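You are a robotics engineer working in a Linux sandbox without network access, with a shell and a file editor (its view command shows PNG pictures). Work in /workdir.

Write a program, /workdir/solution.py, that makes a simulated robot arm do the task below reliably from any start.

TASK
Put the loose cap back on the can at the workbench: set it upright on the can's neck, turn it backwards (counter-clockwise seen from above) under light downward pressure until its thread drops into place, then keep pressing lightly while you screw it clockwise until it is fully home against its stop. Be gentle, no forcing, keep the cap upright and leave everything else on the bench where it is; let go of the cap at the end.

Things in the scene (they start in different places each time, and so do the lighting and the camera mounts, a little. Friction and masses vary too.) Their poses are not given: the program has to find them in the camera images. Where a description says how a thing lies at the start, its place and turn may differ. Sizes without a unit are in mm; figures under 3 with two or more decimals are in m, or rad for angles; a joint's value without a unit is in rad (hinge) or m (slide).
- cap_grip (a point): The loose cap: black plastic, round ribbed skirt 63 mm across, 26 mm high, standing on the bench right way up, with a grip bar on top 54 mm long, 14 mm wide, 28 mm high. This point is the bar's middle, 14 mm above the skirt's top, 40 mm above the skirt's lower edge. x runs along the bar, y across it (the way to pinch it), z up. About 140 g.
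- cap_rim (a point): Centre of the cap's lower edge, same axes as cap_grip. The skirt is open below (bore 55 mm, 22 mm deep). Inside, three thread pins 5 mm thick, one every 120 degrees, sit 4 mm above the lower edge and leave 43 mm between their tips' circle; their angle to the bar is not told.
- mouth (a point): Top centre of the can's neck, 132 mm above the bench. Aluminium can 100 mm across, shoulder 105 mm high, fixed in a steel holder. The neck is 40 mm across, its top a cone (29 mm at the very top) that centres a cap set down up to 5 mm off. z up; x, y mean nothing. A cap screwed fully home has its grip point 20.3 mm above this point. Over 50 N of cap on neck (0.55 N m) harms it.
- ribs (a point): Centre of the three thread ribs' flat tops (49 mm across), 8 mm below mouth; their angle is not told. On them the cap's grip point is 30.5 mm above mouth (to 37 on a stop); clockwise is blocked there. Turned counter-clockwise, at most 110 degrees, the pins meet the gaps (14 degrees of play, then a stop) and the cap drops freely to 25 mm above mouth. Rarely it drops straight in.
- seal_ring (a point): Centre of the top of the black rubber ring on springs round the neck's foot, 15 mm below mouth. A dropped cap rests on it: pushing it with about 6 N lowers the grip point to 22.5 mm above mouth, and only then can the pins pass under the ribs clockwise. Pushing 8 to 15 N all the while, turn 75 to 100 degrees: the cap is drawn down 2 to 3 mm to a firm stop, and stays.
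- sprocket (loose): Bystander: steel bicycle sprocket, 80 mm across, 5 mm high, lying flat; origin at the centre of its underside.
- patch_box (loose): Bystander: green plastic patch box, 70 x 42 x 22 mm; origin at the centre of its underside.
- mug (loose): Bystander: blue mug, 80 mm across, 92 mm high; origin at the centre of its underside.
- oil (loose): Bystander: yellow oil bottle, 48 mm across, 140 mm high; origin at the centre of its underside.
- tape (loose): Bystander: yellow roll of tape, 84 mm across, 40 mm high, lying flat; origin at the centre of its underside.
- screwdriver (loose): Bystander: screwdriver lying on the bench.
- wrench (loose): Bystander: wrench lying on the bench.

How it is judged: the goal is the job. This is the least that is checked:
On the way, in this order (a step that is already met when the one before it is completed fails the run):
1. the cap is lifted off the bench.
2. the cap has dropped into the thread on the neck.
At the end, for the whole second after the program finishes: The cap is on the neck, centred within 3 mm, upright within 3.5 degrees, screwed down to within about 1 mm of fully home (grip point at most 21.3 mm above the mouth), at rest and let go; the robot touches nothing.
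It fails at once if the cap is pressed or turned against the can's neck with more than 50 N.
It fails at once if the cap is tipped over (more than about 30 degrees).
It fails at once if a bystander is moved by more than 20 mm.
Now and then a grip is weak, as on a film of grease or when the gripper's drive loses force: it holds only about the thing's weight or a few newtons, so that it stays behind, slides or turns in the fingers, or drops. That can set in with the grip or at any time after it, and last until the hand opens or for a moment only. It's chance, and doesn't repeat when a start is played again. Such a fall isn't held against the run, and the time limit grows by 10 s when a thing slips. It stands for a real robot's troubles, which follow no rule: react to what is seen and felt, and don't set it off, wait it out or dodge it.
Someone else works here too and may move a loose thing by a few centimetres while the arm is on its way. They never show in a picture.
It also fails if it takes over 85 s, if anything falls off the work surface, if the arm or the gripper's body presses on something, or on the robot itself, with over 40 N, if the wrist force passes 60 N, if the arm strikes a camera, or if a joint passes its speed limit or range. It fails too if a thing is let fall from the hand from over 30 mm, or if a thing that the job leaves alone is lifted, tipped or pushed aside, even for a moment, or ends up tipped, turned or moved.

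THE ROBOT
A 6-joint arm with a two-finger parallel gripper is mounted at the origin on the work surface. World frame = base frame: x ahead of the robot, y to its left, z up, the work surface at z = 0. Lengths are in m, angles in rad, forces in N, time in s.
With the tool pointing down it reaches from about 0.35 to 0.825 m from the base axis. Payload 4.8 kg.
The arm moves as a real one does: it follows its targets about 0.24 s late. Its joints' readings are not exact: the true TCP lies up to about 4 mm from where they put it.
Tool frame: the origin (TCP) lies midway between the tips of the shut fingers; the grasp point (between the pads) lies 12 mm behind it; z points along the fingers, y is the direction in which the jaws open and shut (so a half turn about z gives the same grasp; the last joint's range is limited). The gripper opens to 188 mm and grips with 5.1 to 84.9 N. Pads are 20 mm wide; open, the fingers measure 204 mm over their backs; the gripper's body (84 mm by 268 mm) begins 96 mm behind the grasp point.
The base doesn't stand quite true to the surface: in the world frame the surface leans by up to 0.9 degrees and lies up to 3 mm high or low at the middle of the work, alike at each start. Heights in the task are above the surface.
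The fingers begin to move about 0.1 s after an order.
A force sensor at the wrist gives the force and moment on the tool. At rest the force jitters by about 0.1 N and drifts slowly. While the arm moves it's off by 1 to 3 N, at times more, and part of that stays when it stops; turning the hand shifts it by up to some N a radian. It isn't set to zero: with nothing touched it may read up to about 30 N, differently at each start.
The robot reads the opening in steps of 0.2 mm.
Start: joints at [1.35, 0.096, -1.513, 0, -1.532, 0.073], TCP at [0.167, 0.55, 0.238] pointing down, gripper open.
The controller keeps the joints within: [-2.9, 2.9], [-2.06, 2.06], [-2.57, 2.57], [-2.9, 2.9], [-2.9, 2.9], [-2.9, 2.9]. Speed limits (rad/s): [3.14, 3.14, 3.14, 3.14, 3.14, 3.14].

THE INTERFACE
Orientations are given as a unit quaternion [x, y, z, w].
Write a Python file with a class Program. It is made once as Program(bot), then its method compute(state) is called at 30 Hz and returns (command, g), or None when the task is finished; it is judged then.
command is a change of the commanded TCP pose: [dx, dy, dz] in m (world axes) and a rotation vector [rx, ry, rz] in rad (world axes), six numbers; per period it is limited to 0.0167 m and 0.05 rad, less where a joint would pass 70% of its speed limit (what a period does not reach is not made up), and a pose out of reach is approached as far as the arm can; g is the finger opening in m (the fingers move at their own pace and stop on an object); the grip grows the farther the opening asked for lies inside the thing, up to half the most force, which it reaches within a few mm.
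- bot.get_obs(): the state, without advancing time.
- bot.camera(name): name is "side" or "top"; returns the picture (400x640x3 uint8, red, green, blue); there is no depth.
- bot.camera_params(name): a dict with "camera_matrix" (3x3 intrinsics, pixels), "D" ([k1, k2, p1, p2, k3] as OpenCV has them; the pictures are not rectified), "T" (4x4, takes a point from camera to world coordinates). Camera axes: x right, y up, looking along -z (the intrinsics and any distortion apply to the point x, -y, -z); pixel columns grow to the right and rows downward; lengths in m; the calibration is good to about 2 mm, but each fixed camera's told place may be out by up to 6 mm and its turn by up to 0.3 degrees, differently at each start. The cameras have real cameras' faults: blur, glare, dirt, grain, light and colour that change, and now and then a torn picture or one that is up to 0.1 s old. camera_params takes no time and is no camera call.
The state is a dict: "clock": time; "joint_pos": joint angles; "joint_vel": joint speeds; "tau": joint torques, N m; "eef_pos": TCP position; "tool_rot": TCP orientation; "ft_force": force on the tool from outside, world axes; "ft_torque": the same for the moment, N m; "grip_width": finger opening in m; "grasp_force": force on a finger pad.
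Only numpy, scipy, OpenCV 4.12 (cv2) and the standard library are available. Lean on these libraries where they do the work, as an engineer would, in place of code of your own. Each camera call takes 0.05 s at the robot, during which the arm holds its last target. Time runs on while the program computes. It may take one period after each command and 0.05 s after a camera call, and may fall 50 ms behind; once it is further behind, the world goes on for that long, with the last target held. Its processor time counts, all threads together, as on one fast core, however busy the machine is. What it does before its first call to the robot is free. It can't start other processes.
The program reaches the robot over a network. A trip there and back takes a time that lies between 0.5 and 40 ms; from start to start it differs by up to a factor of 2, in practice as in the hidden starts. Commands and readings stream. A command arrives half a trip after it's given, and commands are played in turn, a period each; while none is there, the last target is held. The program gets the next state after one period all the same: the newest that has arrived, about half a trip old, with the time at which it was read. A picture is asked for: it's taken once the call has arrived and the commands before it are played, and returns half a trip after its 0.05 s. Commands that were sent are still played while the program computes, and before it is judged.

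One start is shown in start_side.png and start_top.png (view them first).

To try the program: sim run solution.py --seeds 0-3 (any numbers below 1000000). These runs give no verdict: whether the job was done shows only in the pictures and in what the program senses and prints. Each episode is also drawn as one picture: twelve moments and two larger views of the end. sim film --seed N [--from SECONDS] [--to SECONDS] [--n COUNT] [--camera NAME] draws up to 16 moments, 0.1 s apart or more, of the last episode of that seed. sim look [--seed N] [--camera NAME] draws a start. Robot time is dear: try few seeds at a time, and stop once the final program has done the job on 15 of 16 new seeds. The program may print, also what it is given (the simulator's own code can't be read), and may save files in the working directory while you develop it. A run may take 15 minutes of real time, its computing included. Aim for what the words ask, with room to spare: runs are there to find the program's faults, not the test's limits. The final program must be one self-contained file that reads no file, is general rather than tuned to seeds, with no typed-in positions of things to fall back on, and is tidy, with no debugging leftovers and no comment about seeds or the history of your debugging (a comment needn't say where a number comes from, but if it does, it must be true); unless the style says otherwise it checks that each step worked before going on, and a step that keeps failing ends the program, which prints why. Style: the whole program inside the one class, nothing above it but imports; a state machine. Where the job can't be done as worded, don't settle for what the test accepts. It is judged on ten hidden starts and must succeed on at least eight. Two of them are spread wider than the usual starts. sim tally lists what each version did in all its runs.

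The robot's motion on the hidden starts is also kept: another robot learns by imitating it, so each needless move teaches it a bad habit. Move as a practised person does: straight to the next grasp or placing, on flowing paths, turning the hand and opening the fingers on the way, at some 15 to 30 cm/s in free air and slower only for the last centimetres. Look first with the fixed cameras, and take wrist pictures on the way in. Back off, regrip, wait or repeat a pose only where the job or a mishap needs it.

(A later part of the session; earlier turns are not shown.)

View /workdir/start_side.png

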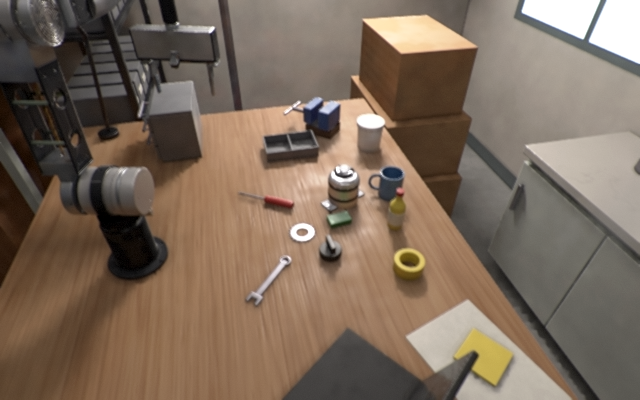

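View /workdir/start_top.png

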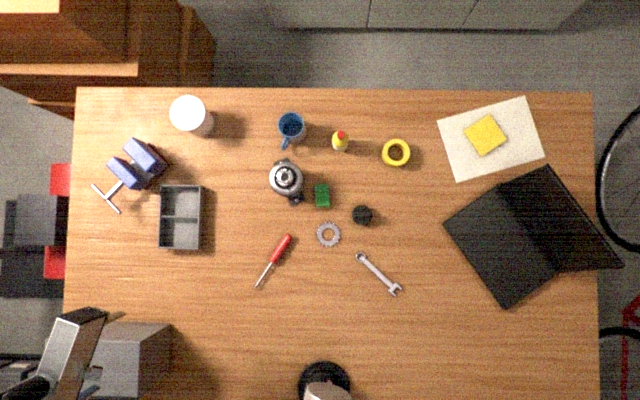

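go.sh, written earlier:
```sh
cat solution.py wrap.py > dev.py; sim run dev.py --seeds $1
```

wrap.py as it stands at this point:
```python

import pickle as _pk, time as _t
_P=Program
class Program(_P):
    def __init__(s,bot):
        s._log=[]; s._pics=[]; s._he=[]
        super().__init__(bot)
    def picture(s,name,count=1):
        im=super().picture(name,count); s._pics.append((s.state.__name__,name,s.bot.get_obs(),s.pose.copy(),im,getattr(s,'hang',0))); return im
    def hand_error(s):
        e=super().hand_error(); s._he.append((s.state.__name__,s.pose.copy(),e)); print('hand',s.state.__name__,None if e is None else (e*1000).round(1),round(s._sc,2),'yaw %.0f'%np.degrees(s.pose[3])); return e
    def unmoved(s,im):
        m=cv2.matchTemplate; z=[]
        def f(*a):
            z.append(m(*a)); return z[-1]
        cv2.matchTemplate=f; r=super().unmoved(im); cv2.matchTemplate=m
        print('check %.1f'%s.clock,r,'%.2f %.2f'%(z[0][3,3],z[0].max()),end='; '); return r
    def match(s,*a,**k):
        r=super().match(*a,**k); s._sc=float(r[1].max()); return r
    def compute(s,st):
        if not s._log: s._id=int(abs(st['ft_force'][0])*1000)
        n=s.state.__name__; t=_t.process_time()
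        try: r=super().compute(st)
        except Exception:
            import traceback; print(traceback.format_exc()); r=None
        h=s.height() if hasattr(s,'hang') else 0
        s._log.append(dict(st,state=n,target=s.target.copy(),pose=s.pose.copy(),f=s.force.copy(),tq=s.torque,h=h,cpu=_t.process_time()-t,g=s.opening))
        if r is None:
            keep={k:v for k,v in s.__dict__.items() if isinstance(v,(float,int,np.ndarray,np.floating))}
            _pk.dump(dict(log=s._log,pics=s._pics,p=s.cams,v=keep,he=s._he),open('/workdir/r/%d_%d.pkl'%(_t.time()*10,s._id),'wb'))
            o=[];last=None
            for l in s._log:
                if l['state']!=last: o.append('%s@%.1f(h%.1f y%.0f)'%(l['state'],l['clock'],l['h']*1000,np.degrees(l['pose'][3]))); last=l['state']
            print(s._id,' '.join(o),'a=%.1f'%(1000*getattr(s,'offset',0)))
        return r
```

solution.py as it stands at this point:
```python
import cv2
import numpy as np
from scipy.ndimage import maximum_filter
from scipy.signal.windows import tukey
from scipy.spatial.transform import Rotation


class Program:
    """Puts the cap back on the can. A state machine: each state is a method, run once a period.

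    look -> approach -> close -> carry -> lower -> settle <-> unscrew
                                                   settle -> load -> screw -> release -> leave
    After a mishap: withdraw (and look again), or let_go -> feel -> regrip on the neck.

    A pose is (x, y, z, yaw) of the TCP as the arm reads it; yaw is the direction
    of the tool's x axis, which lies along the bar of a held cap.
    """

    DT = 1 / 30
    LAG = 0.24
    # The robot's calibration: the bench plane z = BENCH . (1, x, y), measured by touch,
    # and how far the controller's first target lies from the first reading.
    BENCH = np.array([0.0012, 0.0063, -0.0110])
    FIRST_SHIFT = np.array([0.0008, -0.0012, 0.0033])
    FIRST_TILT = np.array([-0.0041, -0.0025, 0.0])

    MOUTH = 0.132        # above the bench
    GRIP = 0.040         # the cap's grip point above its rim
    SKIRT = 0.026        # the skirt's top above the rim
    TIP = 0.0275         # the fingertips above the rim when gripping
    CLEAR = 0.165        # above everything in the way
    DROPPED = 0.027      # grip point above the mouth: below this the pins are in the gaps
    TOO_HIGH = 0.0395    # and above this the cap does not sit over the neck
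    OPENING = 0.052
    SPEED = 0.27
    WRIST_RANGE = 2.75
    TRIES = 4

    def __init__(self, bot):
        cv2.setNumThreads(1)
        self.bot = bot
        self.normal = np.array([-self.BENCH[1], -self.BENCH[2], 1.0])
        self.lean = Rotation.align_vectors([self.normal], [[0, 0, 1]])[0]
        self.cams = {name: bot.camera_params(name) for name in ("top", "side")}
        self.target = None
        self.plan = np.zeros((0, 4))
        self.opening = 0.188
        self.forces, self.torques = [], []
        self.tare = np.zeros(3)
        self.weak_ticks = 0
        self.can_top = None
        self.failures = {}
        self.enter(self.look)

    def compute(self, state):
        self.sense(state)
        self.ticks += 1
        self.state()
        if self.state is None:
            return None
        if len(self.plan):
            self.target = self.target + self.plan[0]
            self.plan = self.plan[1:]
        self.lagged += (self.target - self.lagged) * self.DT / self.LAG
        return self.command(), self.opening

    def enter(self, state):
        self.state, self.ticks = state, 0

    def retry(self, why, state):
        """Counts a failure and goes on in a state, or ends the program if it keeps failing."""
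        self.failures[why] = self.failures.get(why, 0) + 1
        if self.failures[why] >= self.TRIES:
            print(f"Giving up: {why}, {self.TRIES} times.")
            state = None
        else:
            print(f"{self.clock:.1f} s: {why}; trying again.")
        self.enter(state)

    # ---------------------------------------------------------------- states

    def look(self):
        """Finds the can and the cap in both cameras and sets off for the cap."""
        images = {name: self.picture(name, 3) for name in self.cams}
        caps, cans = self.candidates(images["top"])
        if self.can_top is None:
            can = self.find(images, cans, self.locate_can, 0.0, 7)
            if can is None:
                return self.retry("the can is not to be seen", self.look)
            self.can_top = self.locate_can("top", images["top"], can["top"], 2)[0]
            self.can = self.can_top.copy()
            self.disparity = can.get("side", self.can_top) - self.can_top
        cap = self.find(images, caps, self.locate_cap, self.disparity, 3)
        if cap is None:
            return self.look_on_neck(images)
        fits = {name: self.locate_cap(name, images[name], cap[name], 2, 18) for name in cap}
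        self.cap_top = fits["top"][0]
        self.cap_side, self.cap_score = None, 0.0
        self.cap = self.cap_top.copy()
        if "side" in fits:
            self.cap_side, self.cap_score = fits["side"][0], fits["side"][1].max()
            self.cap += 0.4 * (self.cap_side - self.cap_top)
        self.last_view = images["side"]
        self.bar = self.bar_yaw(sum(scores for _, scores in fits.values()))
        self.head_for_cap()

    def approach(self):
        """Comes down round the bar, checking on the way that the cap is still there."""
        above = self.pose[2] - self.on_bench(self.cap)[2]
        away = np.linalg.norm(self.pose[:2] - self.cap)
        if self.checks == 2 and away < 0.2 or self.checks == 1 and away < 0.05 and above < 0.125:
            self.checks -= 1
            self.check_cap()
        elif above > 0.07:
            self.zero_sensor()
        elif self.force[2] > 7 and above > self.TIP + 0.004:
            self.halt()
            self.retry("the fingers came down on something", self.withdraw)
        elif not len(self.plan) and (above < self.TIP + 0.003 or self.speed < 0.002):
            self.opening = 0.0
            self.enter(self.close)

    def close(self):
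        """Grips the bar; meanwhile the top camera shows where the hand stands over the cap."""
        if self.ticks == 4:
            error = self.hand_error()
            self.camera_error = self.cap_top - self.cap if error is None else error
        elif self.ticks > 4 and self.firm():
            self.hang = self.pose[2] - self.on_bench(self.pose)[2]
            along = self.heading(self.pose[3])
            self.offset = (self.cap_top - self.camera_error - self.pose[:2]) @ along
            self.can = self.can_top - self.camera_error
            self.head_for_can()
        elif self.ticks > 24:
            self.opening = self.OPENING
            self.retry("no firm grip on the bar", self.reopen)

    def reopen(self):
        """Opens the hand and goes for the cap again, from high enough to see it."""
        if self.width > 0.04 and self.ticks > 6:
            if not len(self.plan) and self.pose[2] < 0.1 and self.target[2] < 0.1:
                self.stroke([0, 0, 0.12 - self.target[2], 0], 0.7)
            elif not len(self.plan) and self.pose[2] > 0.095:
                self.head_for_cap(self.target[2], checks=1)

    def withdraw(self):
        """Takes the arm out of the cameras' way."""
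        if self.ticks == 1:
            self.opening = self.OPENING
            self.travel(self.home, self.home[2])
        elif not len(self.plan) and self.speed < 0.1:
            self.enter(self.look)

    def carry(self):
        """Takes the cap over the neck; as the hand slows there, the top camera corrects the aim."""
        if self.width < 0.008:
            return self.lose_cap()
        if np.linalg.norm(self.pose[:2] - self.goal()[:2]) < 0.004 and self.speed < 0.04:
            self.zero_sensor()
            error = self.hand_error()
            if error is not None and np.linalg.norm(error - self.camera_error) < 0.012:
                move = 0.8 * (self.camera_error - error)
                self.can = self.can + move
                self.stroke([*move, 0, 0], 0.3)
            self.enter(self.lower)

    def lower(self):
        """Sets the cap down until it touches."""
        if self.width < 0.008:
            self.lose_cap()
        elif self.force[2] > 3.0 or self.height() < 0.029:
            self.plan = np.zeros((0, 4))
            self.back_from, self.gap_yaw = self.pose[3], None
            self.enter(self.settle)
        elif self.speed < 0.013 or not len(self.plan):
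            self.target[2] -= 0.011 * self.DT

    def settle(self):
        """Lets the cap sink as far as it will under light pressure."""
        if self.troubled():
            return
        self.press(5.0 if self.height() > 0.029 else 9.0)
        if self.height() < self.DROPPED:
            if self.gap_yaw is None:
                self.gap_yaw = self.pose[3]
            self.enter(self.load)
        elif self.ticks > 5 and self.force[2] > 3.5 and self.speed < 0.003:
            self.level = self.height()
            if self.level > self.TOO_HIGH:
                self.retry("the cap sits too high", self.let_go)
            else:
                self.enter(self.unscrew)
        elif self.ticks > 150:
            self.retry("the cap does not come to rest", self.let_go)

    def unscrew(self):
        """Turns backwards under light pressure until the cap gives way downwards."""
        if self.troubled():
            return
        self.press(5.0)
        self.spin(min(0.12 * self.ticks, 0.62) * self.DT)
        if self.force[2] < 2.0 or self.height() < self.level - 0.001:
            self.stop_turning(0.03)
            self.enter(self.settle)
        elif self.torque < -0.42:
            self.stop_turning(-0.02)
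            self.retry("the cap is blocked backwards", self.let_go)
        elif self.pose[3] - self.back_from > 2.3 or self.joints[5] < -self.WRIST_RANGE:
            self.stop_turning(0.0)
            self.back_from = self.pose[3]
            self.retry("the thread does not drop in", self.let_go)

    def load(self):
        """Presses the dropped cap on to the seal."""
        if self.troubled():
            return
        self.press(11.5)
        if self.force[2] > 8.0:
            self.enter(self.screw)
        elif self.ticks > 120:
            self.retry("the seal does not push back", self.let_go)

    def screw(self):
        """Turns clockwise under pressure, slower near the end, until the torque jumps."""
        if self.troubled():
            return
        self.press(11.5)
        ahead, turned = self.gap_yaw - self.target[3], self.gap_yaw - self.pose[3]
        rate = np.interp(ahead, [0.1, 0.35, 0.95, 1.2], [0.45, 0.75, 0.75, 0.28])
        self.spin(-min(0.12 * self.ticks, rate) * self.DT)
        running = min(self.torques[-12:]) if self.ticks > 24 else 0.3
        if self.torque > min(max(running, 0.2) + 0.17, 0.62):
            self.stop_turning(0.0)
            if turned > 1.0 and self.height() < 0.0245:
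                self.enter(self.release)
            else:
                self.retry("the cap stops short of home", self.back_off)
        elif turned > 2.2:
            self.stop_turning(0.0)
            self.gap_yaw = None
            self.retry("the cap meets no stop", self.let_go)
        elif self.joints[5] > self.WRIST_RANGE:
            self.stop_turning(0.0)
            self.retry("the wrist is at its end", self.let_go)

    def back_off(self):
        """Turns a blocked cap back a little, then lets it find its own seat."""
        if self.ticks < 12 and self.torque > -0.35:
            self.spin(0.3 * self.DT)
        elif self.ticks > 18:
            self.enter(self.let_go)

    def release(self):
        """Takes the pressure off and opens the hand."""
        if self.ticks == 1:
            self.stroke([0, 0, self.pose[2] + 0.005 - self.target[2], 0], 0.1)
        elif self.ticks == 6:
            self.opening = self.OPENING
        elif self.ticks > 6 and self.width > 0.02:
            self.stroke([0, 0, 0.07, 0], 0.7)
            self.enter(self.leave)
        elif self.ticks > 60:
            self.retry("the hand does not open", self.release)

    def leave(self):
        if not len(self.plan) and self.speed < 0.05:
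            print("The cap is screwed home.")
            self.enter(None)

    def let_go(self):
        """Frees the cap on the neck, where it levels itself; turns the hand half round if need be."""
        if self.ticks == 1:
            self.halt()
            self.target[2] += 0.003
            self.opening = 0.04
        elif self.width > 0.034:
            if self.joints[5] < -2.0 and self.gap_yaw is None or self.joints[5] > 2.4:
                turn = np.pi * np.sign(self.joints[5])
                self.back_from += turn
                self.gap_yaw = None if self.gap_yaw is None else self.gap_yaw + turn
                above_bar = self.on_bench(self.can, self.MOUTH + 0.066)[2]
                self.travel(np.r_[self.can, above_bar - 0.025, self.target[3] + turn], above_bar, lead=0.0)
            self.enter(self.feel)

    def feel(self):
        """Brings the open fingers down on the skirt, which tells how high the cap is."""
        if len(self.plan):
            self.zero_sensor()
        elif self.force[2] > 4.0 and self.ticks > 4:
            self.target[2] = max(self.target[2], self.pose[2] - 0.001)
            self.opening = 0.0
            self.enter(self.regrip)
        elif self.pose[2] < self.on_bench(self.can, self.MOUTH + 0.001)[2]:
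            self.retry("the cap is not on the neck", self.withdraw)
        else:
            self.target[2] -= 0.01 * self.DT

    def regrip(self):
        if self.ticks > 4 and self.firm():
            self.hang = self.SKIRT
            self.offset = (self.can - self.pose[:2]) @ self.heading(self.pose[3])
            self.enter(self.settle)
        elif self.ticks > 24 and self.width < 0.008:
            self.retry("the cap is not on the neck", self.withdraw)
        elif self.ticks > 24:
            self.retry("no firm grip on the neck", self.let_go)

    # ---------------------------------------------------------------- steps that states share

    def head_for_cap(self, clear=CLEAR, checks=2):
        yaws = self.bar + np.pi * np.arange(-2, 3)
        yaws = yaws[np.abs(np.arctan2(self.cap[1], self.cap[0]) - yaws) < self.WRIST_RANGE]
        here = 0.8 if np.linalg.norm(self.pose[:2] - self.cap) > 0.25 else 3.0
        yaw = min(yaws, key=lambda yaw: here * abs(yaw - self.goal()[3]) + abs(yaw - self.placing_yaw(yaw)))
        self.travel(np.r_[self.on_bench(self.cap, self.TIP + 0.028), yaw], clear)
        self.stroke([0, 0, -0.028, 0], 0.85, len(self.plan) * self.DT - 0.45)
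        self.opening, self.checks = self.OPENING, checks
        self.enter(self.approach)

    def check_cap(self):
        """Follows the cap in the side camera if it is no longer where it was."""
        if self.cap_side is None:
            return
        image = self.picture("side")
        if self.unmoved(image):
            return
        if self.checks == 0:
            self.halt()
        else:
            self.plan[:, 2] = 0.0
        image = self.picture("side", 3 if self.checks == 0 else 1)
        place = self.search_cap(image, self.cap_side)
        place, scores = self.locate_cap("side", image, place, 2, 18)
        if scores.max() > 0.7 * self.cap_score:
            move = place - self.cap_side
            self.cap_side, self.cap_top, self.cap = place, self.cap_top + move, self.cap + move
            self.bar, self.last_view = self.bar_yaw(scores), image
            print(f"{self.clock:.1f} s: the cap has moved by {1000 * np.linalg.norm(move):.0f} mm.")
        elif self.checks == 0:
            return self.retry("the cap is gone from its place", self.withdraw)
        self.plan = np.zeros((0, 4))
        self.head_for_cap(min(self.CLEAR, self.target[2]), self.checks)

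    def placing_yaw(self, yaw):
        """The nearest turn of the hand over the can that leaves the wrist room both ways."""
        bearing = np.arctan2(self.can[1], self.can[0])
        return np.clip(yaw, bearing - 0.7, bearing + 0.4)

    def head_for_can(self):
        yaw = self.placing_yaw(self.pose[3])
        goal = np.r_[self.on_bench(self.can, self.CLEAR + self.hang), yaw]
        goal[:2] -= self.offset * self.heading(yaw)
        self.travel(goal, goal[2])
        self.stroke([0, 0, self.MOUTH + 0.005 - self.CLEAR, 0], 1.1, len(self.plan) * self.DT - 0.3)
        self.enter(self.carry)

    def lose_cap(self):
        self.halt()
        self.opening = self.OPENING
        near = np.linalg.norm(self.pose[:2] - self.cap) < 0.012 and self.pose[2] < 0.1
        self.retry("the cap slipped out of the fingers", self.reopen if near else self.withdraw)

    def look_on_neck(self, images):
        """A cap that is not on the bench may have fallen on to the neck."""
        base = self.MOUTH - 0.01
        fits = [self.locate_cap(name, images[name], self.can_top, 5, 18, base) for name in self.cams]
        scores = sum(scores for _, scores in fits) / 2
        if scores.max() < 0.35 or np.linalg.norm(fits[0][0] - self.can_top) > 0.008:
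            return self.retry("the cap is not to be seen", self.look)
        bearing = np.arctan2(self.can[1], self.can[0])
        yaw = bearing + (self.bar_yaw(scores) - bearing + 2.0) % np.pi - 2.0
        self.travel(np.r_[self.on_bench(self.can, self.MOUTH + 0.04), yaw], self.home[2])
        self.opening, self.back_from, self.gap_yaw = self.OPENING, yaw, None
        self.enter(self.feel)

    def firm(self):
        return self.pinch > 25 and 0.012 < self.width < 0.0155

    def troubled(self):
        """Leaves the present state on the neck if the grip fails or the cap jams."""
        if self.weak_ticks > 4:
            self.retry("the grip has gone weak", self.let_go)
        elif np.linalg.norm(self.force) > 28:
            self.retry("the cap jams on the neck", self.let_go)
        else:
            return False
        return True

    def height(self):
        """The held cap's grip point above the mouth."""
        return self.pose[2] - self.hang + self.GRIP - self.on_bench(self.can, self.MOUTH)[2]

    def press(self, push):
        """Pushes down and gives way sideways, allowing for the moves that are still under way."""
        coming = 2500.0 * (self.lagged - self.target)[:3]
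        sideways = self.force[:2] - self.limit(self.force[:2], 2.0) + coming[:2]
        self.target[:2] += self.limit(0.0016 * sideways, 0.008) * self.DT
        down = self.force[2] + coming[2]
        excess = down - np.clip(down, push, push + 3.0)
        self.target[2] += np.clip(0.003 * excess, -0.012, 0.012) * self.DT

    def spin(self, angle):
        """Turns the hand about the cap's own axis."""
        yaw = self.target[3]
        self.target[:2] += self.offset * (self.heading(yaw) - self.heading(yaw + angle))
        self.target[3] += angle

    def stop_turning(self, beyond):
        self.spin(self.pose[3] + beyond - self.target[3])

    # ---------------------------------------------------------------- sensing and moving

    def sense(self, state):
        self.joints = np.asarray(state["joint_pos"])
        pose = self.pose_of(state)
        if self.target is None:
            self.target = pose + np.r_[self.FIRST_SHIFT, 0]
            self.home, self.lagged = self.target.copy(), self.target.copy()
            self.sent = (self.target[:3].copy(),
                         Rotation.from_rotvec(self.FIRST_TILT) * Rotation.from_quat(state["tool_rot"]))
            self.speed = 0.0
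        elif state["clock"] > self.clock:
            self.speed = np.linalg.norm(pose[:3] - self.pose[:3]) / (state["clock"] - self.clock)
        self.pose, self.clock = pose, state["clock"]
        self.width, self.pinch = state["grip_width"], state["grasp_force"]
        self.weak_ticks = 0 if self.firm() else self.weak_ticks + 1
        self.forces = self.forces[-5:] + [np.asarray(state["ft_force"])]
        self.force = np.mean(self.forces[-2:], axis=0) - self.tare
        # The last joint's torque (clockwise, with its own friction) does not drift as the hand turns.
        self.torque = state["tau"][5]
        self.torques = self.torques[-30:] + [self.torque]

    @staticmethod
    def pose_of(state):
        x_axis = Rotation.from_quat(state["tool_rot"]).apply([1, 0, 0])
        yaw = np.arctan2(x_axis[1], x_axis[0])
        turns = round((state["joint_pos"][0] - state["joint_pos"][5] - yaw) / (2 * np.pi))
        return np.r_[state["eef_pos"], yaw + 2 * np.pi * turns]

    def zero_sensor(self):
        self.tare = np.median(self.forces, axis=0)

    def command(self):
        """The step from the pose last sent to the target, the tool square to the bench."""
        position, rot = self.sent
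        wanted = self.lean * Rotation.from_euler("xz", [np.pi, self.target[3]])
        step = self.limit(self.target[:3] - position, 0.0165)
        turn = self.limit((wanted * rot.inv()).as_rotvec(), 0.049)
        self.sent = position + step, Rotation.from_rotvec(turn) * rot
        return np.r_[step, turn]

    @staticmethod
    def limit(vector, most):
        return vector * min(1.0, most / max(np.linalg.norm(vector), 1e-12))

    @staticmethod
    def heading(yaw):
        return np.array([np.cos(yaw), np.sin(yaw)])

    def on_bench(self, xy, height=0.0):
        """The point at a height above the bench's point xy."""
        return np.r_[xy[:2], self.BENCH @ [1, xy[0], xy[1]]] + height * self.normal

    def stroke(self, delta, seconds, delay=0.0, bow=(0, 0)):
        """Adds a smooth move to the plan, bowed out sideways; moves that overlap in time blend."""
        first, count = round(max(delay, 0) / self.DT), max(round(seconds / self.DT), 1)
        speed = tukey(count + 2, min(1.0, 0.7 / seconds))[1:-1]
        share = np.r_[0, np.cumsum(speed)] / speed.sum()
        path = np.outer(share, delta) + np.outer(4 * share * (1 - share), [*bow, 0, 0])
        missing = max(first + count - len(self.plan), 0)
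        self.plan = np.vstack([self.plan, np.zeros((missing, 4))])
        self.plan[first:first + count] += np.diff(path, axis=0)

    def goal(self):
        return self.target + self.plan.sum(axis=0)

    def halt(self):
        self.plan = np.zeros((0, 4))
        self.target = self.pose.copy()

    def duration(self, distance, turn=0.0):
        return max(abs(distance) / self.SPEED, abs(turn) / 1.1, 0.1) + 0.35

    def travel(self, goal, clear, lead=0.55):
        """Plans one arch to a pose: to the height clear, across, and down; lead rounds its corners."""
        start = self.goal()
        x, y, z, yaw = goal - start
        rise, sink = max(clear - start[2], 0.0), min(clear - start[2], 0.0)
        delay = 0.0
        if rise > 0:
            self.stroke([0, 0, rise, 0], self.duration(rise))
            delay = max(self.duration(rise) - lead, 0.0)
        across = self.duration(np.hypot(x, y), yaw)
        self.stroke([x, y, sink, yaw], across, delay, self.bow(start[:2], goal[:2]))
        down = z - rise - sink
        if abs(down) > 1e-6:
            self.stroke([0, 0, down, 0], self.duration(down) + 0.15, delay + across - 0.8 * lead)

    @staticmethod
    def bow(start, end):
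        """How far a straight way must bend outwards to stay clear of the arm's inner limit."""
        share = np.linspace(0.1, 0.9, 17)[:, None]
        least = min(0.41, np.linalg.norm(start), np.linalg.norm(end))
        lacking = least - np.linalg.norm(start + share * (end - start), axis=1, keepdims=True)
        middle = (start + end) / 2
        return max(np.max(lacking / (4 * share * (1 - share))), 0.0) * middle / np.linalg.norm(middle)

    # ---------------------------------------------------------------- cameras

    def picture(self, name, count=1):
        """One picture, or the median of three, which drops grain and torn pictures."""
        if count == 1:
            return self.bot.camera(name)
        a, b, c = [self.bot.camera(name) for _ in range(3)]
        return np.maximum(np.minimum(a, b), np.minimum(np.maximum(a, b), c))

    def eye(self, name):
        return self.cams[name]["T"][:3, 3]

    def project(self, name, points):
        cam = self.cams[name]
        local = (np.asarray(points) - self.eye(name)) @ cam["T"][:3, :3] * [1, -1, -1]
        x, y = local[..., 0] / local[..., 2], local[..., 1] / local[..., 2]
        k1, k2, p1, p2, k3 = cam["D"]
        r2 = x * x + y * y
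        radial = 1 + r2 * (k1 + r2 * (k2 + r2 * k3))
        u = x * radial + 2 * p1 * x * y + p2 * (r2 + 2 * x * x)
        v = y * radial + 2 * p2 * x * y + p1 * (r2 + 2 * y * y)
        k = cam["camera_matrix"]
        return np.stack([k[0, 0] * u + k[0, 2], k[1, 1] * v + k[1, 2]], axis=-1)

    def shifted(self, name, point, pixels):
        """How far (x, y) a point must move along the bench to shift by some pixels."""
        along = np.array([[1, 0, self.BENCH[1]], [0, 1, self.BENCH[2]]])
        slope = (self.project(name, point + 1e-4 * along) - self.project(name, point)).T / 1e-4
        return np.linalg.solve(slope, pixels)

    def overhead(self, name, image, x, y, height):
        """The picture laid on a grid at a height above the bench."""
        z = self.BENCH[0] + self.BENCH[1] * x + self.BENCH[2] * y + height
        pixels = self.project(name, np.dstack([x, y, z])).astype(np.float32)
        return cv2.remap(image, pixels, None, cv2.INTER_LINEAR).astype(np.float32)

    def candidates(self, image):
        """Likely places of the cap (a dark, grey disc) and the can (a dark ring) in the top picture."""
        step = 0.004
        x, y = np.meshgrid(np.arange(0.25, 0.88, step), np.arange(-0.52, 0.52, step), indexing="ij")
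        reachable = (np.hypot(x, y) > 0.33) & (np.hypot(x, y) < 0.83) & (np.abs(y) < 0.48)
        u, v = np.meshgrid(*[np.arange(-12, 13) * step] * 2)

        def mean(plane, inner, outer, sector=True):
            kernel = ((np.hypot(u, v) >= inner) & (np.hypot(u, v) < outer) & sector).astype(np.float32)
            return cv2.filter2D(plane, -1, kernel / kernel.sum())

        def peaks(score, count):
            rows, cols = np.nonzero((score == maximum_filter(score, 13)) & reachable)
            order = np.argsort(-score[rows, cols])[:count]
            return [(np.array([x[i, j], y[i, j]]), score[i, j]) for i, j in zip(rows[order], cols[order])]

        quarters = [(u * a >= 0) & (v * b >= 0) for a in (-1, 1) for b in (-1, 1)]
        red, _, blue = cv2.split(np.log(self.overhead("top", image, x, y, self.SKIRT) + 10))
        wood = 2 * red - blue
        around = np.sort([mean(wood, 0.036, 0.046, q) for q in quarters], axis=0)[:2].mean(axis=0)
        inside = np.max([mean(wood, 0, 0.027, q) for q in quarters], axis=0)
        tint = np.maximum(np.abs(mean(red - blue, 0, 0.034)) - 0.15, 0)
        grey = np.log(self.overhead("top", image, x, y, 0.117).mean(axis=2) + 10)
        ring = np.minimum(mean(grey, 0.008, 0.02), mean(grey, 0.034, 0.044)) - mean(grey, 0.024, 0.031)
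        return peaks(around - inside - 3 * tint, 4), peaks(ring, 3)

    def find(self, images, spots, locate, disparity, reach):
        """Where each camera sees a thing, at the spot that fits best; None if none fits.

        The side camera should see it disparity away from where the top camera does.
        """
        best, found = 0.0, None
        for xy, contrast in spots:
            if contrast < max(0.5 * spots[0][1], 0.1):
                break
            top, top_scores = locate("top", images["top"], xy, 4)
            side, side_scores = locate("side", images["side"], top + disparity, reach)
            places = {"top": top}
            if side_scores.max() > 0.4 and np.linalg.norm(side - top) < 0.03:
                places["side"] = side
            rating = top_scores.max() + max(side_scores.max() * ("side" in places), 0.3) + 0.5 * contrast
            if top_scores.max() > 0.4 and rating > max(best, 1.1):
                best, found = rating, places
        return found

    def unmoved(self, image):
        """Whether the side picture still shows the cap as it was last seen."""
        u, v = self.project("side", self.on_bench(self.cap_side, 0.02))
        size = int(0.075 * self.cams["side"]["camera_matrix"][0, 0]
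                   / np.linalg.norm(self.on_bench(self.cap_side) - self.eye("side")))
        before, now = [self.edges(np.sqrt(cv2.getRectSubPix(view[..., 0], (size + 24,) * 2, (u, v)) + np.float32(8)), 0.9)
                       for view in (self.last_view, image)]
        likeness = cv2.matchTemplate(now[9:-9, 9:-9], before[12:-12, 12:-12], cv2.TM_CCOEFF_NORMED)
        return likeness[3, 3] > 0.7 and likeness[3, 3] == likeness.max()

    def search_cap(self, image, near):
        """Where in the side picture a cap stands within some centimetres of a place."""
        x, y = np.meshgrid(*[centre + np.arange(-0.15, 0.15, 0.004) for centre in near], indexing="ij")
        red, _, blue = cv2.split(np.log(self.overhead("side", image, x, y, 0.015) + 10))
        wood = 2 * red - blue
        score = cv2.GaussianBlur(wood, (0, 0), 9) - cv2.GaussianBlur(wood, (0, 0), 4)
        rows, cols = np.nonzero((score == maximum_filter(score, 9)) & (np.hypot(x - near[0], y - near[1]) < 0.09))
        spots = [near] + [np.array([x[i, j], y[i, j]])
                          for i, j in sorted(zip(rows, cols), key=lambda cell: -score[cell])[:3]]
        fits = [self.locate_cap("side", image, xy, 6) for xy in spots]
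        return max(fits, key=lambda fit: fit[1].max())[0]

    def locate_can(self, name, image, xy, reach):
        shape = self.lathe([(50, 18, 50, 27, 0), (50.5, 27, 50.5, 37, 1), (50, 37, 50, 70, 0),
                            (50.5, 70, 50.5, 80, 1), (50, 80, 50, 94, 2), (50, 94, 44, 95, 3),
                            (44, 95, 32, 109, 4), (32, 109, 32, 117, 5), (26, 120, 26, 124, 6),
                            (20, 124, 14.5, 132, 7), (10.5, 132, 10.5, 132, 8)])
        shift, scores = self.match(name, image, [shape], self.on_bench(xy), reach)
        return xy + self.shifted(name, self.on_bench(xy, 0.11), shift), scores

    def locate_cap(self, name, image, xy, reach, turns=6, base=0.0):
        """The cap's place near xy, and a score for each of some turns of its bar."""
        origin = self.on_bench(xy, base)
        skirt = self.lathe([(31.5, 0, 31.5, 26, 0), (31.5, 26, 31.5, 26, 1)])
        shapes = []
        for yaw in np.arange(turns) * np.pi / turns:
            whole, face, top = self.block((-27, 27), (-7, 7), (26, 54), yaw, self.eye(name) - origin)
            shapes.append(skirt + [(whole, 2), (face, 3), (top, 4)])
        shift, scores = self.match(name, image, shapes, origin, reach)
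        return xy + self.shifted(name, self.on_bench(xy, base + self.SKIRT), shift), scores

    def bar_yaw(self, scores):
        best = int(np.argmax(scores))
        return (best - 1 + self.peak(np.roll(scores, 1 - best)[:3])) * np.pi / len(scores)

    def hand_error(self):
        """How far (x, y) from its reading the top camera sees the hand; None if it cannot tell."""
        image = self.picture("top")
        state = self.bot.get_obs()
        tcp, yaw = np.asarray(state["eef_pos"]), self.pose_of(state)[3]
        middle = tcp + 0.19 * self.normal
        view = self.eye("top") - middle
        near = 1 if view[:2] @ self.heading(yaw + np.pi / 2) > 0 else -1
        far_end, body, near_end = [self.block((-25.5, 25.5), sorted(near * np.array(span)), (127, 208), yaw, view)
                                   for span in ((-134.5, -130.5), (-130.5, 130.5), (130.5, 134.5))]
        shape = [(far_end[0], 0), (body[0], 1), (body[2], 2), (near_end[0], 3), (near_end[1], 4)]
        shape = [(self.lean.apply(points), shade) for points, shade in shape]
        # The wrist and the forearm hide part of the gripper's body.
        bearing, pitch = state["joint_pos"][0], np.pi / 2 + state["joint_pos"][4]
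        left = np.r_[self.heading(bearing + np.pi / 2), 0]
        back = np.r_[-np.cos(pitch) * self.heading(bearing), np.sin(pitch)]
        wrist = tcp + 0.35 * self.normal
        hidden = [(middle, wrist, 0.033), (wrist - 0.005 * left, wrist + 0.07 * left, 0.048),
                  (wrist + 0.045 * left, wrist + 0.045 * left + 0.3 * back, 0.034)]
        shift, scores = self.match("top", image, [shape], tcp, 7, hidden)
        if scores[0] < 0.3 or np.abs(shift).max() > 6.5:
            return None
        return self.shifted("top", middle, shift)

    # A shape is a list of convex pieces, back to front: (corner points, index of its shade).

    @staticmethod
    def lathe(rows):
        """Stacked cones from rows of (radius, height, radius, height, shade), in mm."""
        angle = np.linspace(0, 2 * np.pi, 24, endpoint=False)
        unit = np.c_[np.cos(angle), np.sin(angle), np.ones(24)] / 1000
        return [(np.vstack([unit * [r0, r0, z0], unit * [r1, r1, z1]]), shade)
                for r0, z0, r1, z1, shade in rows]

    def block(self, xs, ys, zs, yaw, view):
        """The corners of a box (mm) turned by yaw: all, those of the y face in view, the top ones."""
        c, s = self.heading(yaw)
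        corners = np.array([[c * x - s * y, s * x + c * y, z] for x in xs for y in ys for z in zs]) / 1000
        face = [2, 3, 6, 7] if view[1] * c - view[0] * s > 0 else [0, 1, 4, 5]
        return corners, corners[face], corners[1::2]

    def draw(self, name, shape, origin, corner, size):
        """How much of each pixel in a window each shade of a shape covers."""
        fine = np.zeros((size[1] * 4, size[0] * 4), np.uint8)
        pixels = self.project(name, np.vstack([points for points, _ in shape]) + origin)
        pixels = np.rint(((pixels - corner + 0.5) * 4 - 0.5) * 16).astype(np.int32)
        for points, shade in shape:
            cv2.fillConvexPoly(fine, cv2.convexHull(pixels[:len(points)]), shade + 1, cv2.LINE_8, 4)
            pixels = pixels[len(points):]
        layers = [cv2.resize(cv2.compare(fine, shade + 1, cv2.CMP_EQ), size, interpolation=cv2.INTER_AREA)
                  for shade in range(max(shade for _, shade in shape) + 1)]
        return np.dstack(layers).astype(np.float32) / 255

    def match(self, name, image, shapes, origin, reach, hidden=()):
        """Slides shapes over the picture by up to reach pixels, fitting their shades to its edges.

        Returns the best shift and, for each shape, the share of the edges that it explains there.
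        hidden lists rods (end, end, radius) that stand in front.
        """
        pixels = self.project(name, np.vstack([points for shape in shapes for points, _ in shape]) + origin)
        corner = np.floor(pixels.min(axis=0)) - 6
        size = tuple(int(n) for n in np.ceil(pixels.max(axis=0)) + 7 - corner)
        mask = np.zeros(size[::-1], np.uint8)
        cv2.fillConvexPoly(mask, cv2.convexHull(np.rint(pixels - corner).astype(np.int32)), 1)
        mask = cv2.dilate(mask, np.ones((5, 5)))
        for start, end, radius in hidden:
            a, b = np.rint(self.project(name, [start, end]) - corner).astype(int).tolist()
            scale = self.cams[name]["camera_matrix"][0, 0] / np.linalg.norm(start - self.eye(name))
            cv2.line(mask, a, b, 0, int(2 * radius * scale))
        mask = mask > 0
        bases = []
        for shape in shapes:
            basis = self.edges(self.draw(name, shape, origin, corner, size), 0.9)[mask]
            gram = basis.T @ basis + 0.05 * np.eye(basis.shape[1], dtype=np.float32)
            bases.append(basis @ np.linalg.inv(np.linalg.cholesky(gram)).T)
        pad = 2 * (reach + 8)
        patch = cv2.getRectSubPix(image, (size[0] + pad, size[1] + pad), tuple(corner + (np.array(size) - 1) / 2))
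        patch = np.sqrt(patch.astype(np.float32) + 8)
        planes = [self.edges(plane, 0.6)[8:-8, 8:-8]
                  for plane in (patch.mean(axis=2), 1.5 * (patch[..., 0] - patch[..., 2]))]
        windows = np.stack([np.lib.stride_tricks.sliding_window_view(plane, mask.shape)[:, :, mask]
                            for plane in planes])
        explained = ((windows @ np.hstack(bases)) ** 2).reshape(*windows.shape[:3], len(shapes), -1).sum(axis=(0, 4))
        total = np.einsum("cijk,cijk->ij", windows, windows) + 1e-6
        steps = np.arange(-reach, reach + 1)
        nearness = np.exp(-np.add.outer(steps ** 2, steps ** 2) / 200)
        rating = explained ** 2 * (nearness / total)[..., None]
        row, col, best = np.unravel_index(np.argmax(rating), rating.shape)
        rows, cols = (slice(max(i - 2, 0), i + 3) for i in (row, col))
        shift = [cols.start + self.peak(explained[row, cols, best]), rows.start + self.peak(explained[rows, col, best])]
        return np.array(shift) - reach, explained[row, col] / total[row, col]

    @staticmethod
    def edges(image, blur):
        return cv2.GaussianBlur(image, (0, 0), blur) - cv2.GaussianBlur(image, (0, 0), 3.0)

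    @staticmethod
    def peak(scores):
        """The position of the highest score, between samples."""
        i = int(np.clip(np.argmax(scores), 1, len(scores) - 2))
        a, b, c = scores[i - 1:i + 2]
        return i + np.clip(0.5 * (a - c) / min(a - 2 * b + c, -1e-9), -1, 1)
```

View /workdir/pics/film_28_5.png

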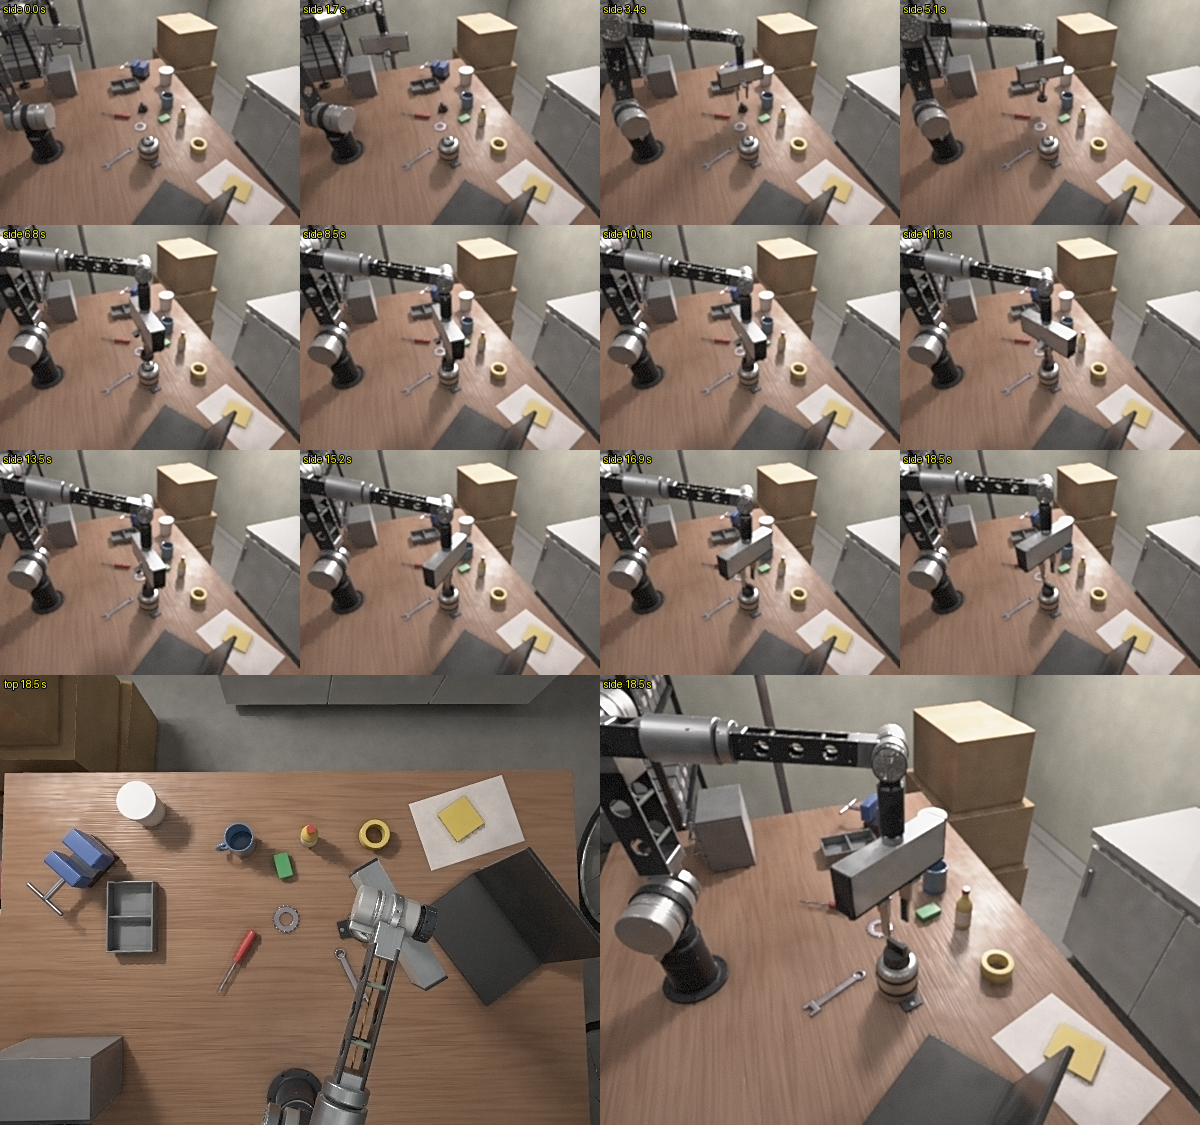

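```bash
cd /workdir; python3 - <<'E'
s=open('solution.py').read()
def rep(a,b):
    global s
    assert s.count(a)==1,a
    s=s.replace(a,b)
def between(a,b,new):
    global s
    i=s.index(a); j=s.index(b); s=s[:i]+new+s[j:]
between('    def unscrew(self):','    def leave(self):','''    def unscrew(self):
        """Turns backwards under light pressure until the cap gives way downwards."""
        if self.troubled():
            return
        self.press(6.0)
        # Between the ribs' and the stops' heights the cap is off centre, and may meet a stop unwarned.
        rate = min(0.12 * self.ticks, 0.3 if 0.0312 < self.level < 0.036 else 0.6)
        self.spin(rate * self.DT)
        if self.force[2] < 2.0 or self.height() < self.level - 0.001:
            self.stop_turning(0.11 * rate)
            self.enter(self.settle)
        elif self.torque < -0.32:
            self.stop_turning(0.0)
            if abs(self.pose[3] - self.blocked_yaw) < 0.06:
                self.retry("the cap is blocked backwards", self.let_go)
            else:
                self.enter(self.settle)
            self.blocked_yaw = self.pose[3]
        elif self.pose[3] - self.back_from > 2.3 or self.joints[5] < -self.WRIST_RANGE:
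            self.stop_turning(0.0)
            self.back_from = self.pose[3]
            self.retry("the thread does not drop in", self.let_go)

    def load(self):
        """Presses the dropped cap on to the seal."""
        if self.troubled():
            return
        self.press(12.0 if self.height() > 0.023 else self.seal_push())
        if self.force[2] > 7.5:
            self.running = 0.37
            self.enter(self.screw)
        elif self.ticks > 120:
            self.retry("the seal does not push back", self.let_go)

    def screw(self):
        """Turns clockwise under pressure, slowly where the stop may be, until the torque jumps."""
        if self.troubled():
            return
        self.press(self.seal_push())
        rate = np.interp(self.gap_yaw - self.target[3], [0.1, 0.35, 1.1, 1.35], [0.4, 0.75, 0.75, 0.15])
        if self.height() > 0.0228:
            rate = 0.15
        self.spin(-min(0.12 * self.ticks, rate) * self.DT)
        if self.ticks > 20:
            self.running = min(np.median(self.torques[-9:-2]), 0.47)
        if self.torque > self.running + 0.055:
            self.stop_turning(0.0)
            self.enter(self.confirm)
        elif self.gap_yaw - self.pose[3] > 2.2:
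            self.stop_turning(0.0)
            self.gap_yaw = None
            self.retry("the cap meets no stop", self.let_go)
        elif self.joints[5] > self.WRIST_RANGE:
            self.stop_turning(0.0)
            self.retry("the wrist is at its end", self.let_go)

    def confirm(self):
        """At a real stop the torque goes on rising while the hand comes to rest."""
        if max(self.torques[-self.ticks - 1:]) > self.running + 0.11:
            if self.gap_yaw - self.pose[3] > 1.1 and self.height() < 0.0245:
                self.enter(self.release)
            else:
                self.retry("the cap stops short of home", self.back_off)
        elif self.ticks > 5:
            self.running += 0.02
            self.enter(self.screw)

    def back_off(self):
        """Turns a blocked cap back a little, then lets it find its own seat."""
        if self.ticks < 12 and self.torque > -0.32:
            self.spin(0.2 * self.DT)
        elif self.ticks > 18:
            self.enter(self.let_go)

    def release(self):
        """Takes the pressure off and opens the hand."""
        if self.ticks == 1:
            self.stroke([0, 0, self.pose[2] + 0.007 - self.target[2], 0], 0.1)
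        elif self.width > 0.018:
            self.stroke([0, 0, 0.065, 0], 0.65)
            self.enter(self.leave)
        elif self.ticks > 75:
            self.retry("the hand does not open", self.release)
        elif self.force[2] < 5.0 or self.ticks > 16:
            self.opening = self.OPENING

''')
rep("self.press(5.0 if self.height() > 0.029 else 9.0)","self.press(6.5 if self.height() > 0.029 else 11.0)")
rep("self.force[2] > 3.5 and self.speed < 0.003","self.force[2] > 4.5 and self.speed < 0.003")
rep("self.limit(self.force[:2], 2.0)","self.limit(self.force[:2], 1.2)")
rep("""            self.target[2] += 0.003
""","""            self.target[2] += 0.003 if self.force[2] > 8 else 0.0
""")
rep("""    def press(self""","""    def seal_push(self):
        \"\"\"The force that holds the seal down without driving the cap against the mouth.\"\"\"
        return np.interp(self.height(), [0.0195, 0.022], [9.0, 11.0])

    def press(self""")
rep("""        self.can_top = None
""","""        self.can_top = None
        self.blocked_yaw = np.inf
""")
rep("""self.stroke([0, 0, self.MOUTH + 0.005 - self.CLEAR, 0], 1.1,""","""self.stroke([*(self.MOUTH + 0.005 - self.CLEAR) * self.normal, 0], 1.1,""")
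rep("self.torques[-30:]","self.torques[-12:]")
rep("settle -> load -> screw -> release -> leave","settle -> load -> screw -> confirm -> release -> leave")
open('solution.py','w').write(s)
s=open('wrap.py').read()
s=s.replace("            print(s._id,","""            C=[l for l in s._log if l['state'] in('settle','unscrew','load','screw','confirm','release','back_off')]
            S=[l['f'][2] for l in C if l['state']=='screw']
            if S: print('tau %.2f..%.2f  Fscrew %.1f..%.1f Fz %.1f..%.1f Flat %.1f minpinch %.0f'%(min(l['tq'] for l in C),max(l['tq'] for l in C),min(S),max(S),min(l['f'][2] for l in C),max(l['f'][2] for l in C),max(np.hypot(*l['f'][:2]) for l in C),min(l['grasp_force'] for l in s._log if l['state'] in('carry','lower','settle','unscrew','screw'))))
            print(s._id,""")
open('wrap.py','w').write(s)
E
sh go.sh 7-12 | grep -v drawn
```

```text
seed 7: ran (20.92 s, 0.33 s of it while the program computed)
  peaks (forces smoothed over 0.04 s; joint_speed as a share of its limit): {'wrist_N': 14.15, 'joint_speed': 0.25}
  printed:
    check 2.0 True 1.00 1.00; check 2.9 True 0.99 0.99; hand close [-2.6  0.2] 0.61 yaw 13
    hand carry [-3.1 -1.4] 0.54 yaw -2
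    The cap is screwed home.
    tau -0.47..0.45  Fscrew 7.6..16.3 Fz -3.6..16.3 Flat 4.9 minpinch 42
    4504 look@0.0(h0.0 y73) approach@0.7(h0.0 y73) close@3.8(h0.0 y13) carry@4.1(h-98.3 y13) lower@7.4(h63.4 y-2) settle@9.5(h30.1 y-2) unscrew@9.7(h29.8 y-2) settle@11.8(h28.6 y60) load@12.2(h26.7 y64) screw@13.0(h21.5 y63) confirm@14.1(h18.6 y36) screw@14.3(h18.6 y34) confirm@14.7(h18.5 y32) screw@14.9(h18.5 y30) confirm@15.3(h18.6 y29) screw@15.5(h18.6 y28) confirm@18.2(h19.3 y-23) release@18.2(h19.3 y-23) leave@18.8(h21.8 y-23) a=4.1
seed 8: ran (34.28 s, 0.71 s of it while the program computed)
  peaks (forces smoothed over 0.04 s; joint_speed as a share of its limit): {'wrist_N': 12.17, 'joint_speed': 0.24}; upsets: ['cap was moved 16 mm at 4.4 s']
  printed:
    check 4.0 True 0.97 0.97; check 4.9 False 0.04 0.82; 4.9 s: the cap is gone from its place; trying again.
    check 12.7 True 0.98 0.98; check 13.5 True 0.99 0.99; hand close [-0.7 -5.5] 0.58 yaw -46
    hand carry [0.3 0. ] 0.5 yaw -13
    The cap is screwed home.
    tau -0.32..0.65  Fscrew 8.0..11.3 Fz -1.1..12.8 Flat 4.9 minpinch 42
    292 look@0.0(h0.0 y73) approach@1.0(h0.0 y73) withdraw@5.1(h0.0 y-47) look@9.2(h0.0 y72) approach@9.7(h0.0 y73) close@14.4(h0.0 y-46) carry@14.7(h-86.0 y-46) lower@17.8(h63.3 y-13) settle@19.3(h37.9 y-13) unscrew@19.5(h37.7 y-13) settle@21.9(h35.7 y59) unscrew@23.0(h31.8 y62) settle@23.4(h31.4 y64) unscrew@23.6(h31.3 y65) settle@24.4(h30.3 y74) unscrew@25.2(h30.1 y76) settle@26.6(h29.2 y115) load@27.1(h26.7 y117) screw@27.7(h20.6 y117) confirm@31.5(h18.7 y30) release@31.5(h18.7 y30) leave@32.2(h21.9 y30) a=-5.4
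seed 9: ran (24.37 s, 0.41 s of it while the program computed)
  peaks (forces smoothed over 0.04 s; joint_speed as a share of its limit): {'wrist_N': 14.01, 'joint_speed': 0.29}; upsets: ['cap was moved 22 mm at 3.2 s']
  printed:
    check 2.7 True 1.00 1.00; check 3.6 False -0.28 0.69; 3.6 s: the cap has moved by 21 mm.
    hand close [7.1 5.4] 0.53 yaw -59
    hand carry [5.9 2. ] 0.57 yaw -49
    The cap is screwed home.
    tau -0.48..0.57  Fscrew 7.8..15.5 Fz -1.9..15.5 Flat 5.8 minpinch 42
    8432 look@0.0(h0.0 y73) approach@0.8(h0.0 y73) close@5.1(h0.0 y-59) carry@5.5(h-94.5 y-59) lower@7.4(h64.0 y-49) settle@8.8(h37.8 y-49) unscrew@9.0(h37.5 y-49) settle@10.2(h34.6 y-18) unscrew@11.4(h31.5 y-16) settle@11.5(h30.3 y-16) unscrew@11.7(h30.1 y-15) settle@13.8(h28.6 y48) load@14.3(h26.8 y51) screw@15.1(h21.1 y51) confirm@15.9(h18.8 y35) screw@16.1(h18.8 y33) confirm@16.6(h18.7 y31) screw@16.8(h18.7 y29) confirm@19.9(h19.2 y-36) screw@20.1(h19.2 y-37) confirm@20.5(h19.2 y-37) screw@20.7(h19.2 y-37) confirm@21.0(h19.0 y-37) screw@21.2(h19.0 y-38) confirm@21.5(h19.0 y-38) release@21.5(h19.0 y-38) leave@22.3(h19.3 y-38) a=3.3
seed 10: ran (20.6 s, 0.32 s of it while the program computed)
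  peaks (forces smoothed over 0.04 s; joint_speed as a share of its limit): {'wrist_N': 11.34, 'joint_speed': 0.27}
  printed:
    check 3.9 True 0.99 0.99; check 4.8 True 0.96 0.96; hand close [-2.5 -2. ] 0.61 yaw -44
    hand carry [ 2.8 -0.6] 0.38 yaw -17
    The cap is screwed home.
    tau -0.30..0.48  Fscrew 6.4..10.3 Fz -6.9..11.8 Flat 7.0 minpinch 42
    5355 look@0.0(h0.0 y73) approach@0.7(h0.0 y73) close@5.6(h0.0 y-44) carry@6.0(h-86.0 y-44) lower@9.3(h63.0 y-17) settle@11.4(h31.6 y-17) unscrew@11.7(h30.0 y-17) settle@13.3(h28.8 y25) load@13.4(h26.3 y28) screw@14.5(h20.6 y27) confirm@18.1(h18.8 y-58) release@18.1(h18.8 y-58) leave@18.5(h23.0 y-57) a=1.7
seed 11: ran (19.37 s, 0.2 s of it while the program computed)
  peaks (forces smoothed over 0.04 s; joint_speed as a share of its limit): {'wrist_N': 10.49, 'joint_speed': 0.27}
  printed:
    check 1.6 True 1.00 1.00; check 2.5 True 1.00 1.00; hand close None 0.24 yaw 88
    hand carry [-7.4 -1.1] 0.54 yaw 3
    The cap is screwed home.
    tau -0.27..0.44  Fscrew 7.9..11.8 Fz 0.2..11.8 Flat 5.8 minpinch 42
    12606 look@0.0(h0.0 y73) approach@0.6(h0.0 y73) close@3.4(h0.0 y88) carry@3.8(h-97.8 y88) lower@6.8(h63.8 y2) settle@8.9(h30.1 y2) unscrew@9.1(h29.8 y2) settle@11.5(h29.0 y73) load@12.1(h26.7 y76) screw@12.8(h21.0 y76) confirm@16.5(h18.6 y-11) release@16.5(h18.6 y-11) leave@17.3(h19.0 y-11) a=-0.7
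seed 12: ran (35.03 s, 0.24 s of it while the program computed)
  peaks (forces smoothed over 0.04 s; joint_speed as a share of its limit): {'wrist_N': 14.62, 'joint_speed': 0.35}
  printed:
    check 2.1 True 1.00 1.00; check 3.1 True 0.99 0.99; hand close [1.6 5.2] 0.49 yaw -49
    hand carry [-0.9  1.4] 0.38 yaw -49
    13.2 s: the thread does not drop in; trying again.
    18.2 s: the cap is blocked backwards; trying again.
    The cap is screwed home.
    tau -0.35..0.54  Fscrew 7.7..15.2 Fz -2.3..15.2 Flat 7.0 minpinch 42
    6446 look@0.0(h0.0 y73) approach@0.6(h0.0 y73) close@3.9(h0.0 y-49) carry@4.2(h-98.2 y-49) lower@7.4(h62.1 y-49) settle@8.9(h37.8 y-49) unscrew@9.1(h37.5 y-49) let_go@13.3(h37.8 y85) feel@13.6(h36.2 y87) regrip@14.5(h32.5 y85) settle@14.7(h33.9 y85) unscrew@14.9(h34.1 y85) settle@16.9(h32.9 y114) unscrew@17.1(h32.7 y115) settle@17.7(h32.3 y121) unscrew@17.9(h32.3 y122) let_go@18.2(h32.1 y123) feel@18.5(h31.1 y123) regrip@26.4(h22.8 y-57) settle@26.6(h22.1 y-57) load@26.7(h22.1 y-57) screw@27.4(h20.0 y-57) confirm@31.8(h18.9 y-149) screw@32.0(h18.9 y-149) confirm@32.4(h18.9 y-150) release@32.5(h18.9 y-150) leave@32.9(h20.8 y-150) a=-0.4
6 run
```

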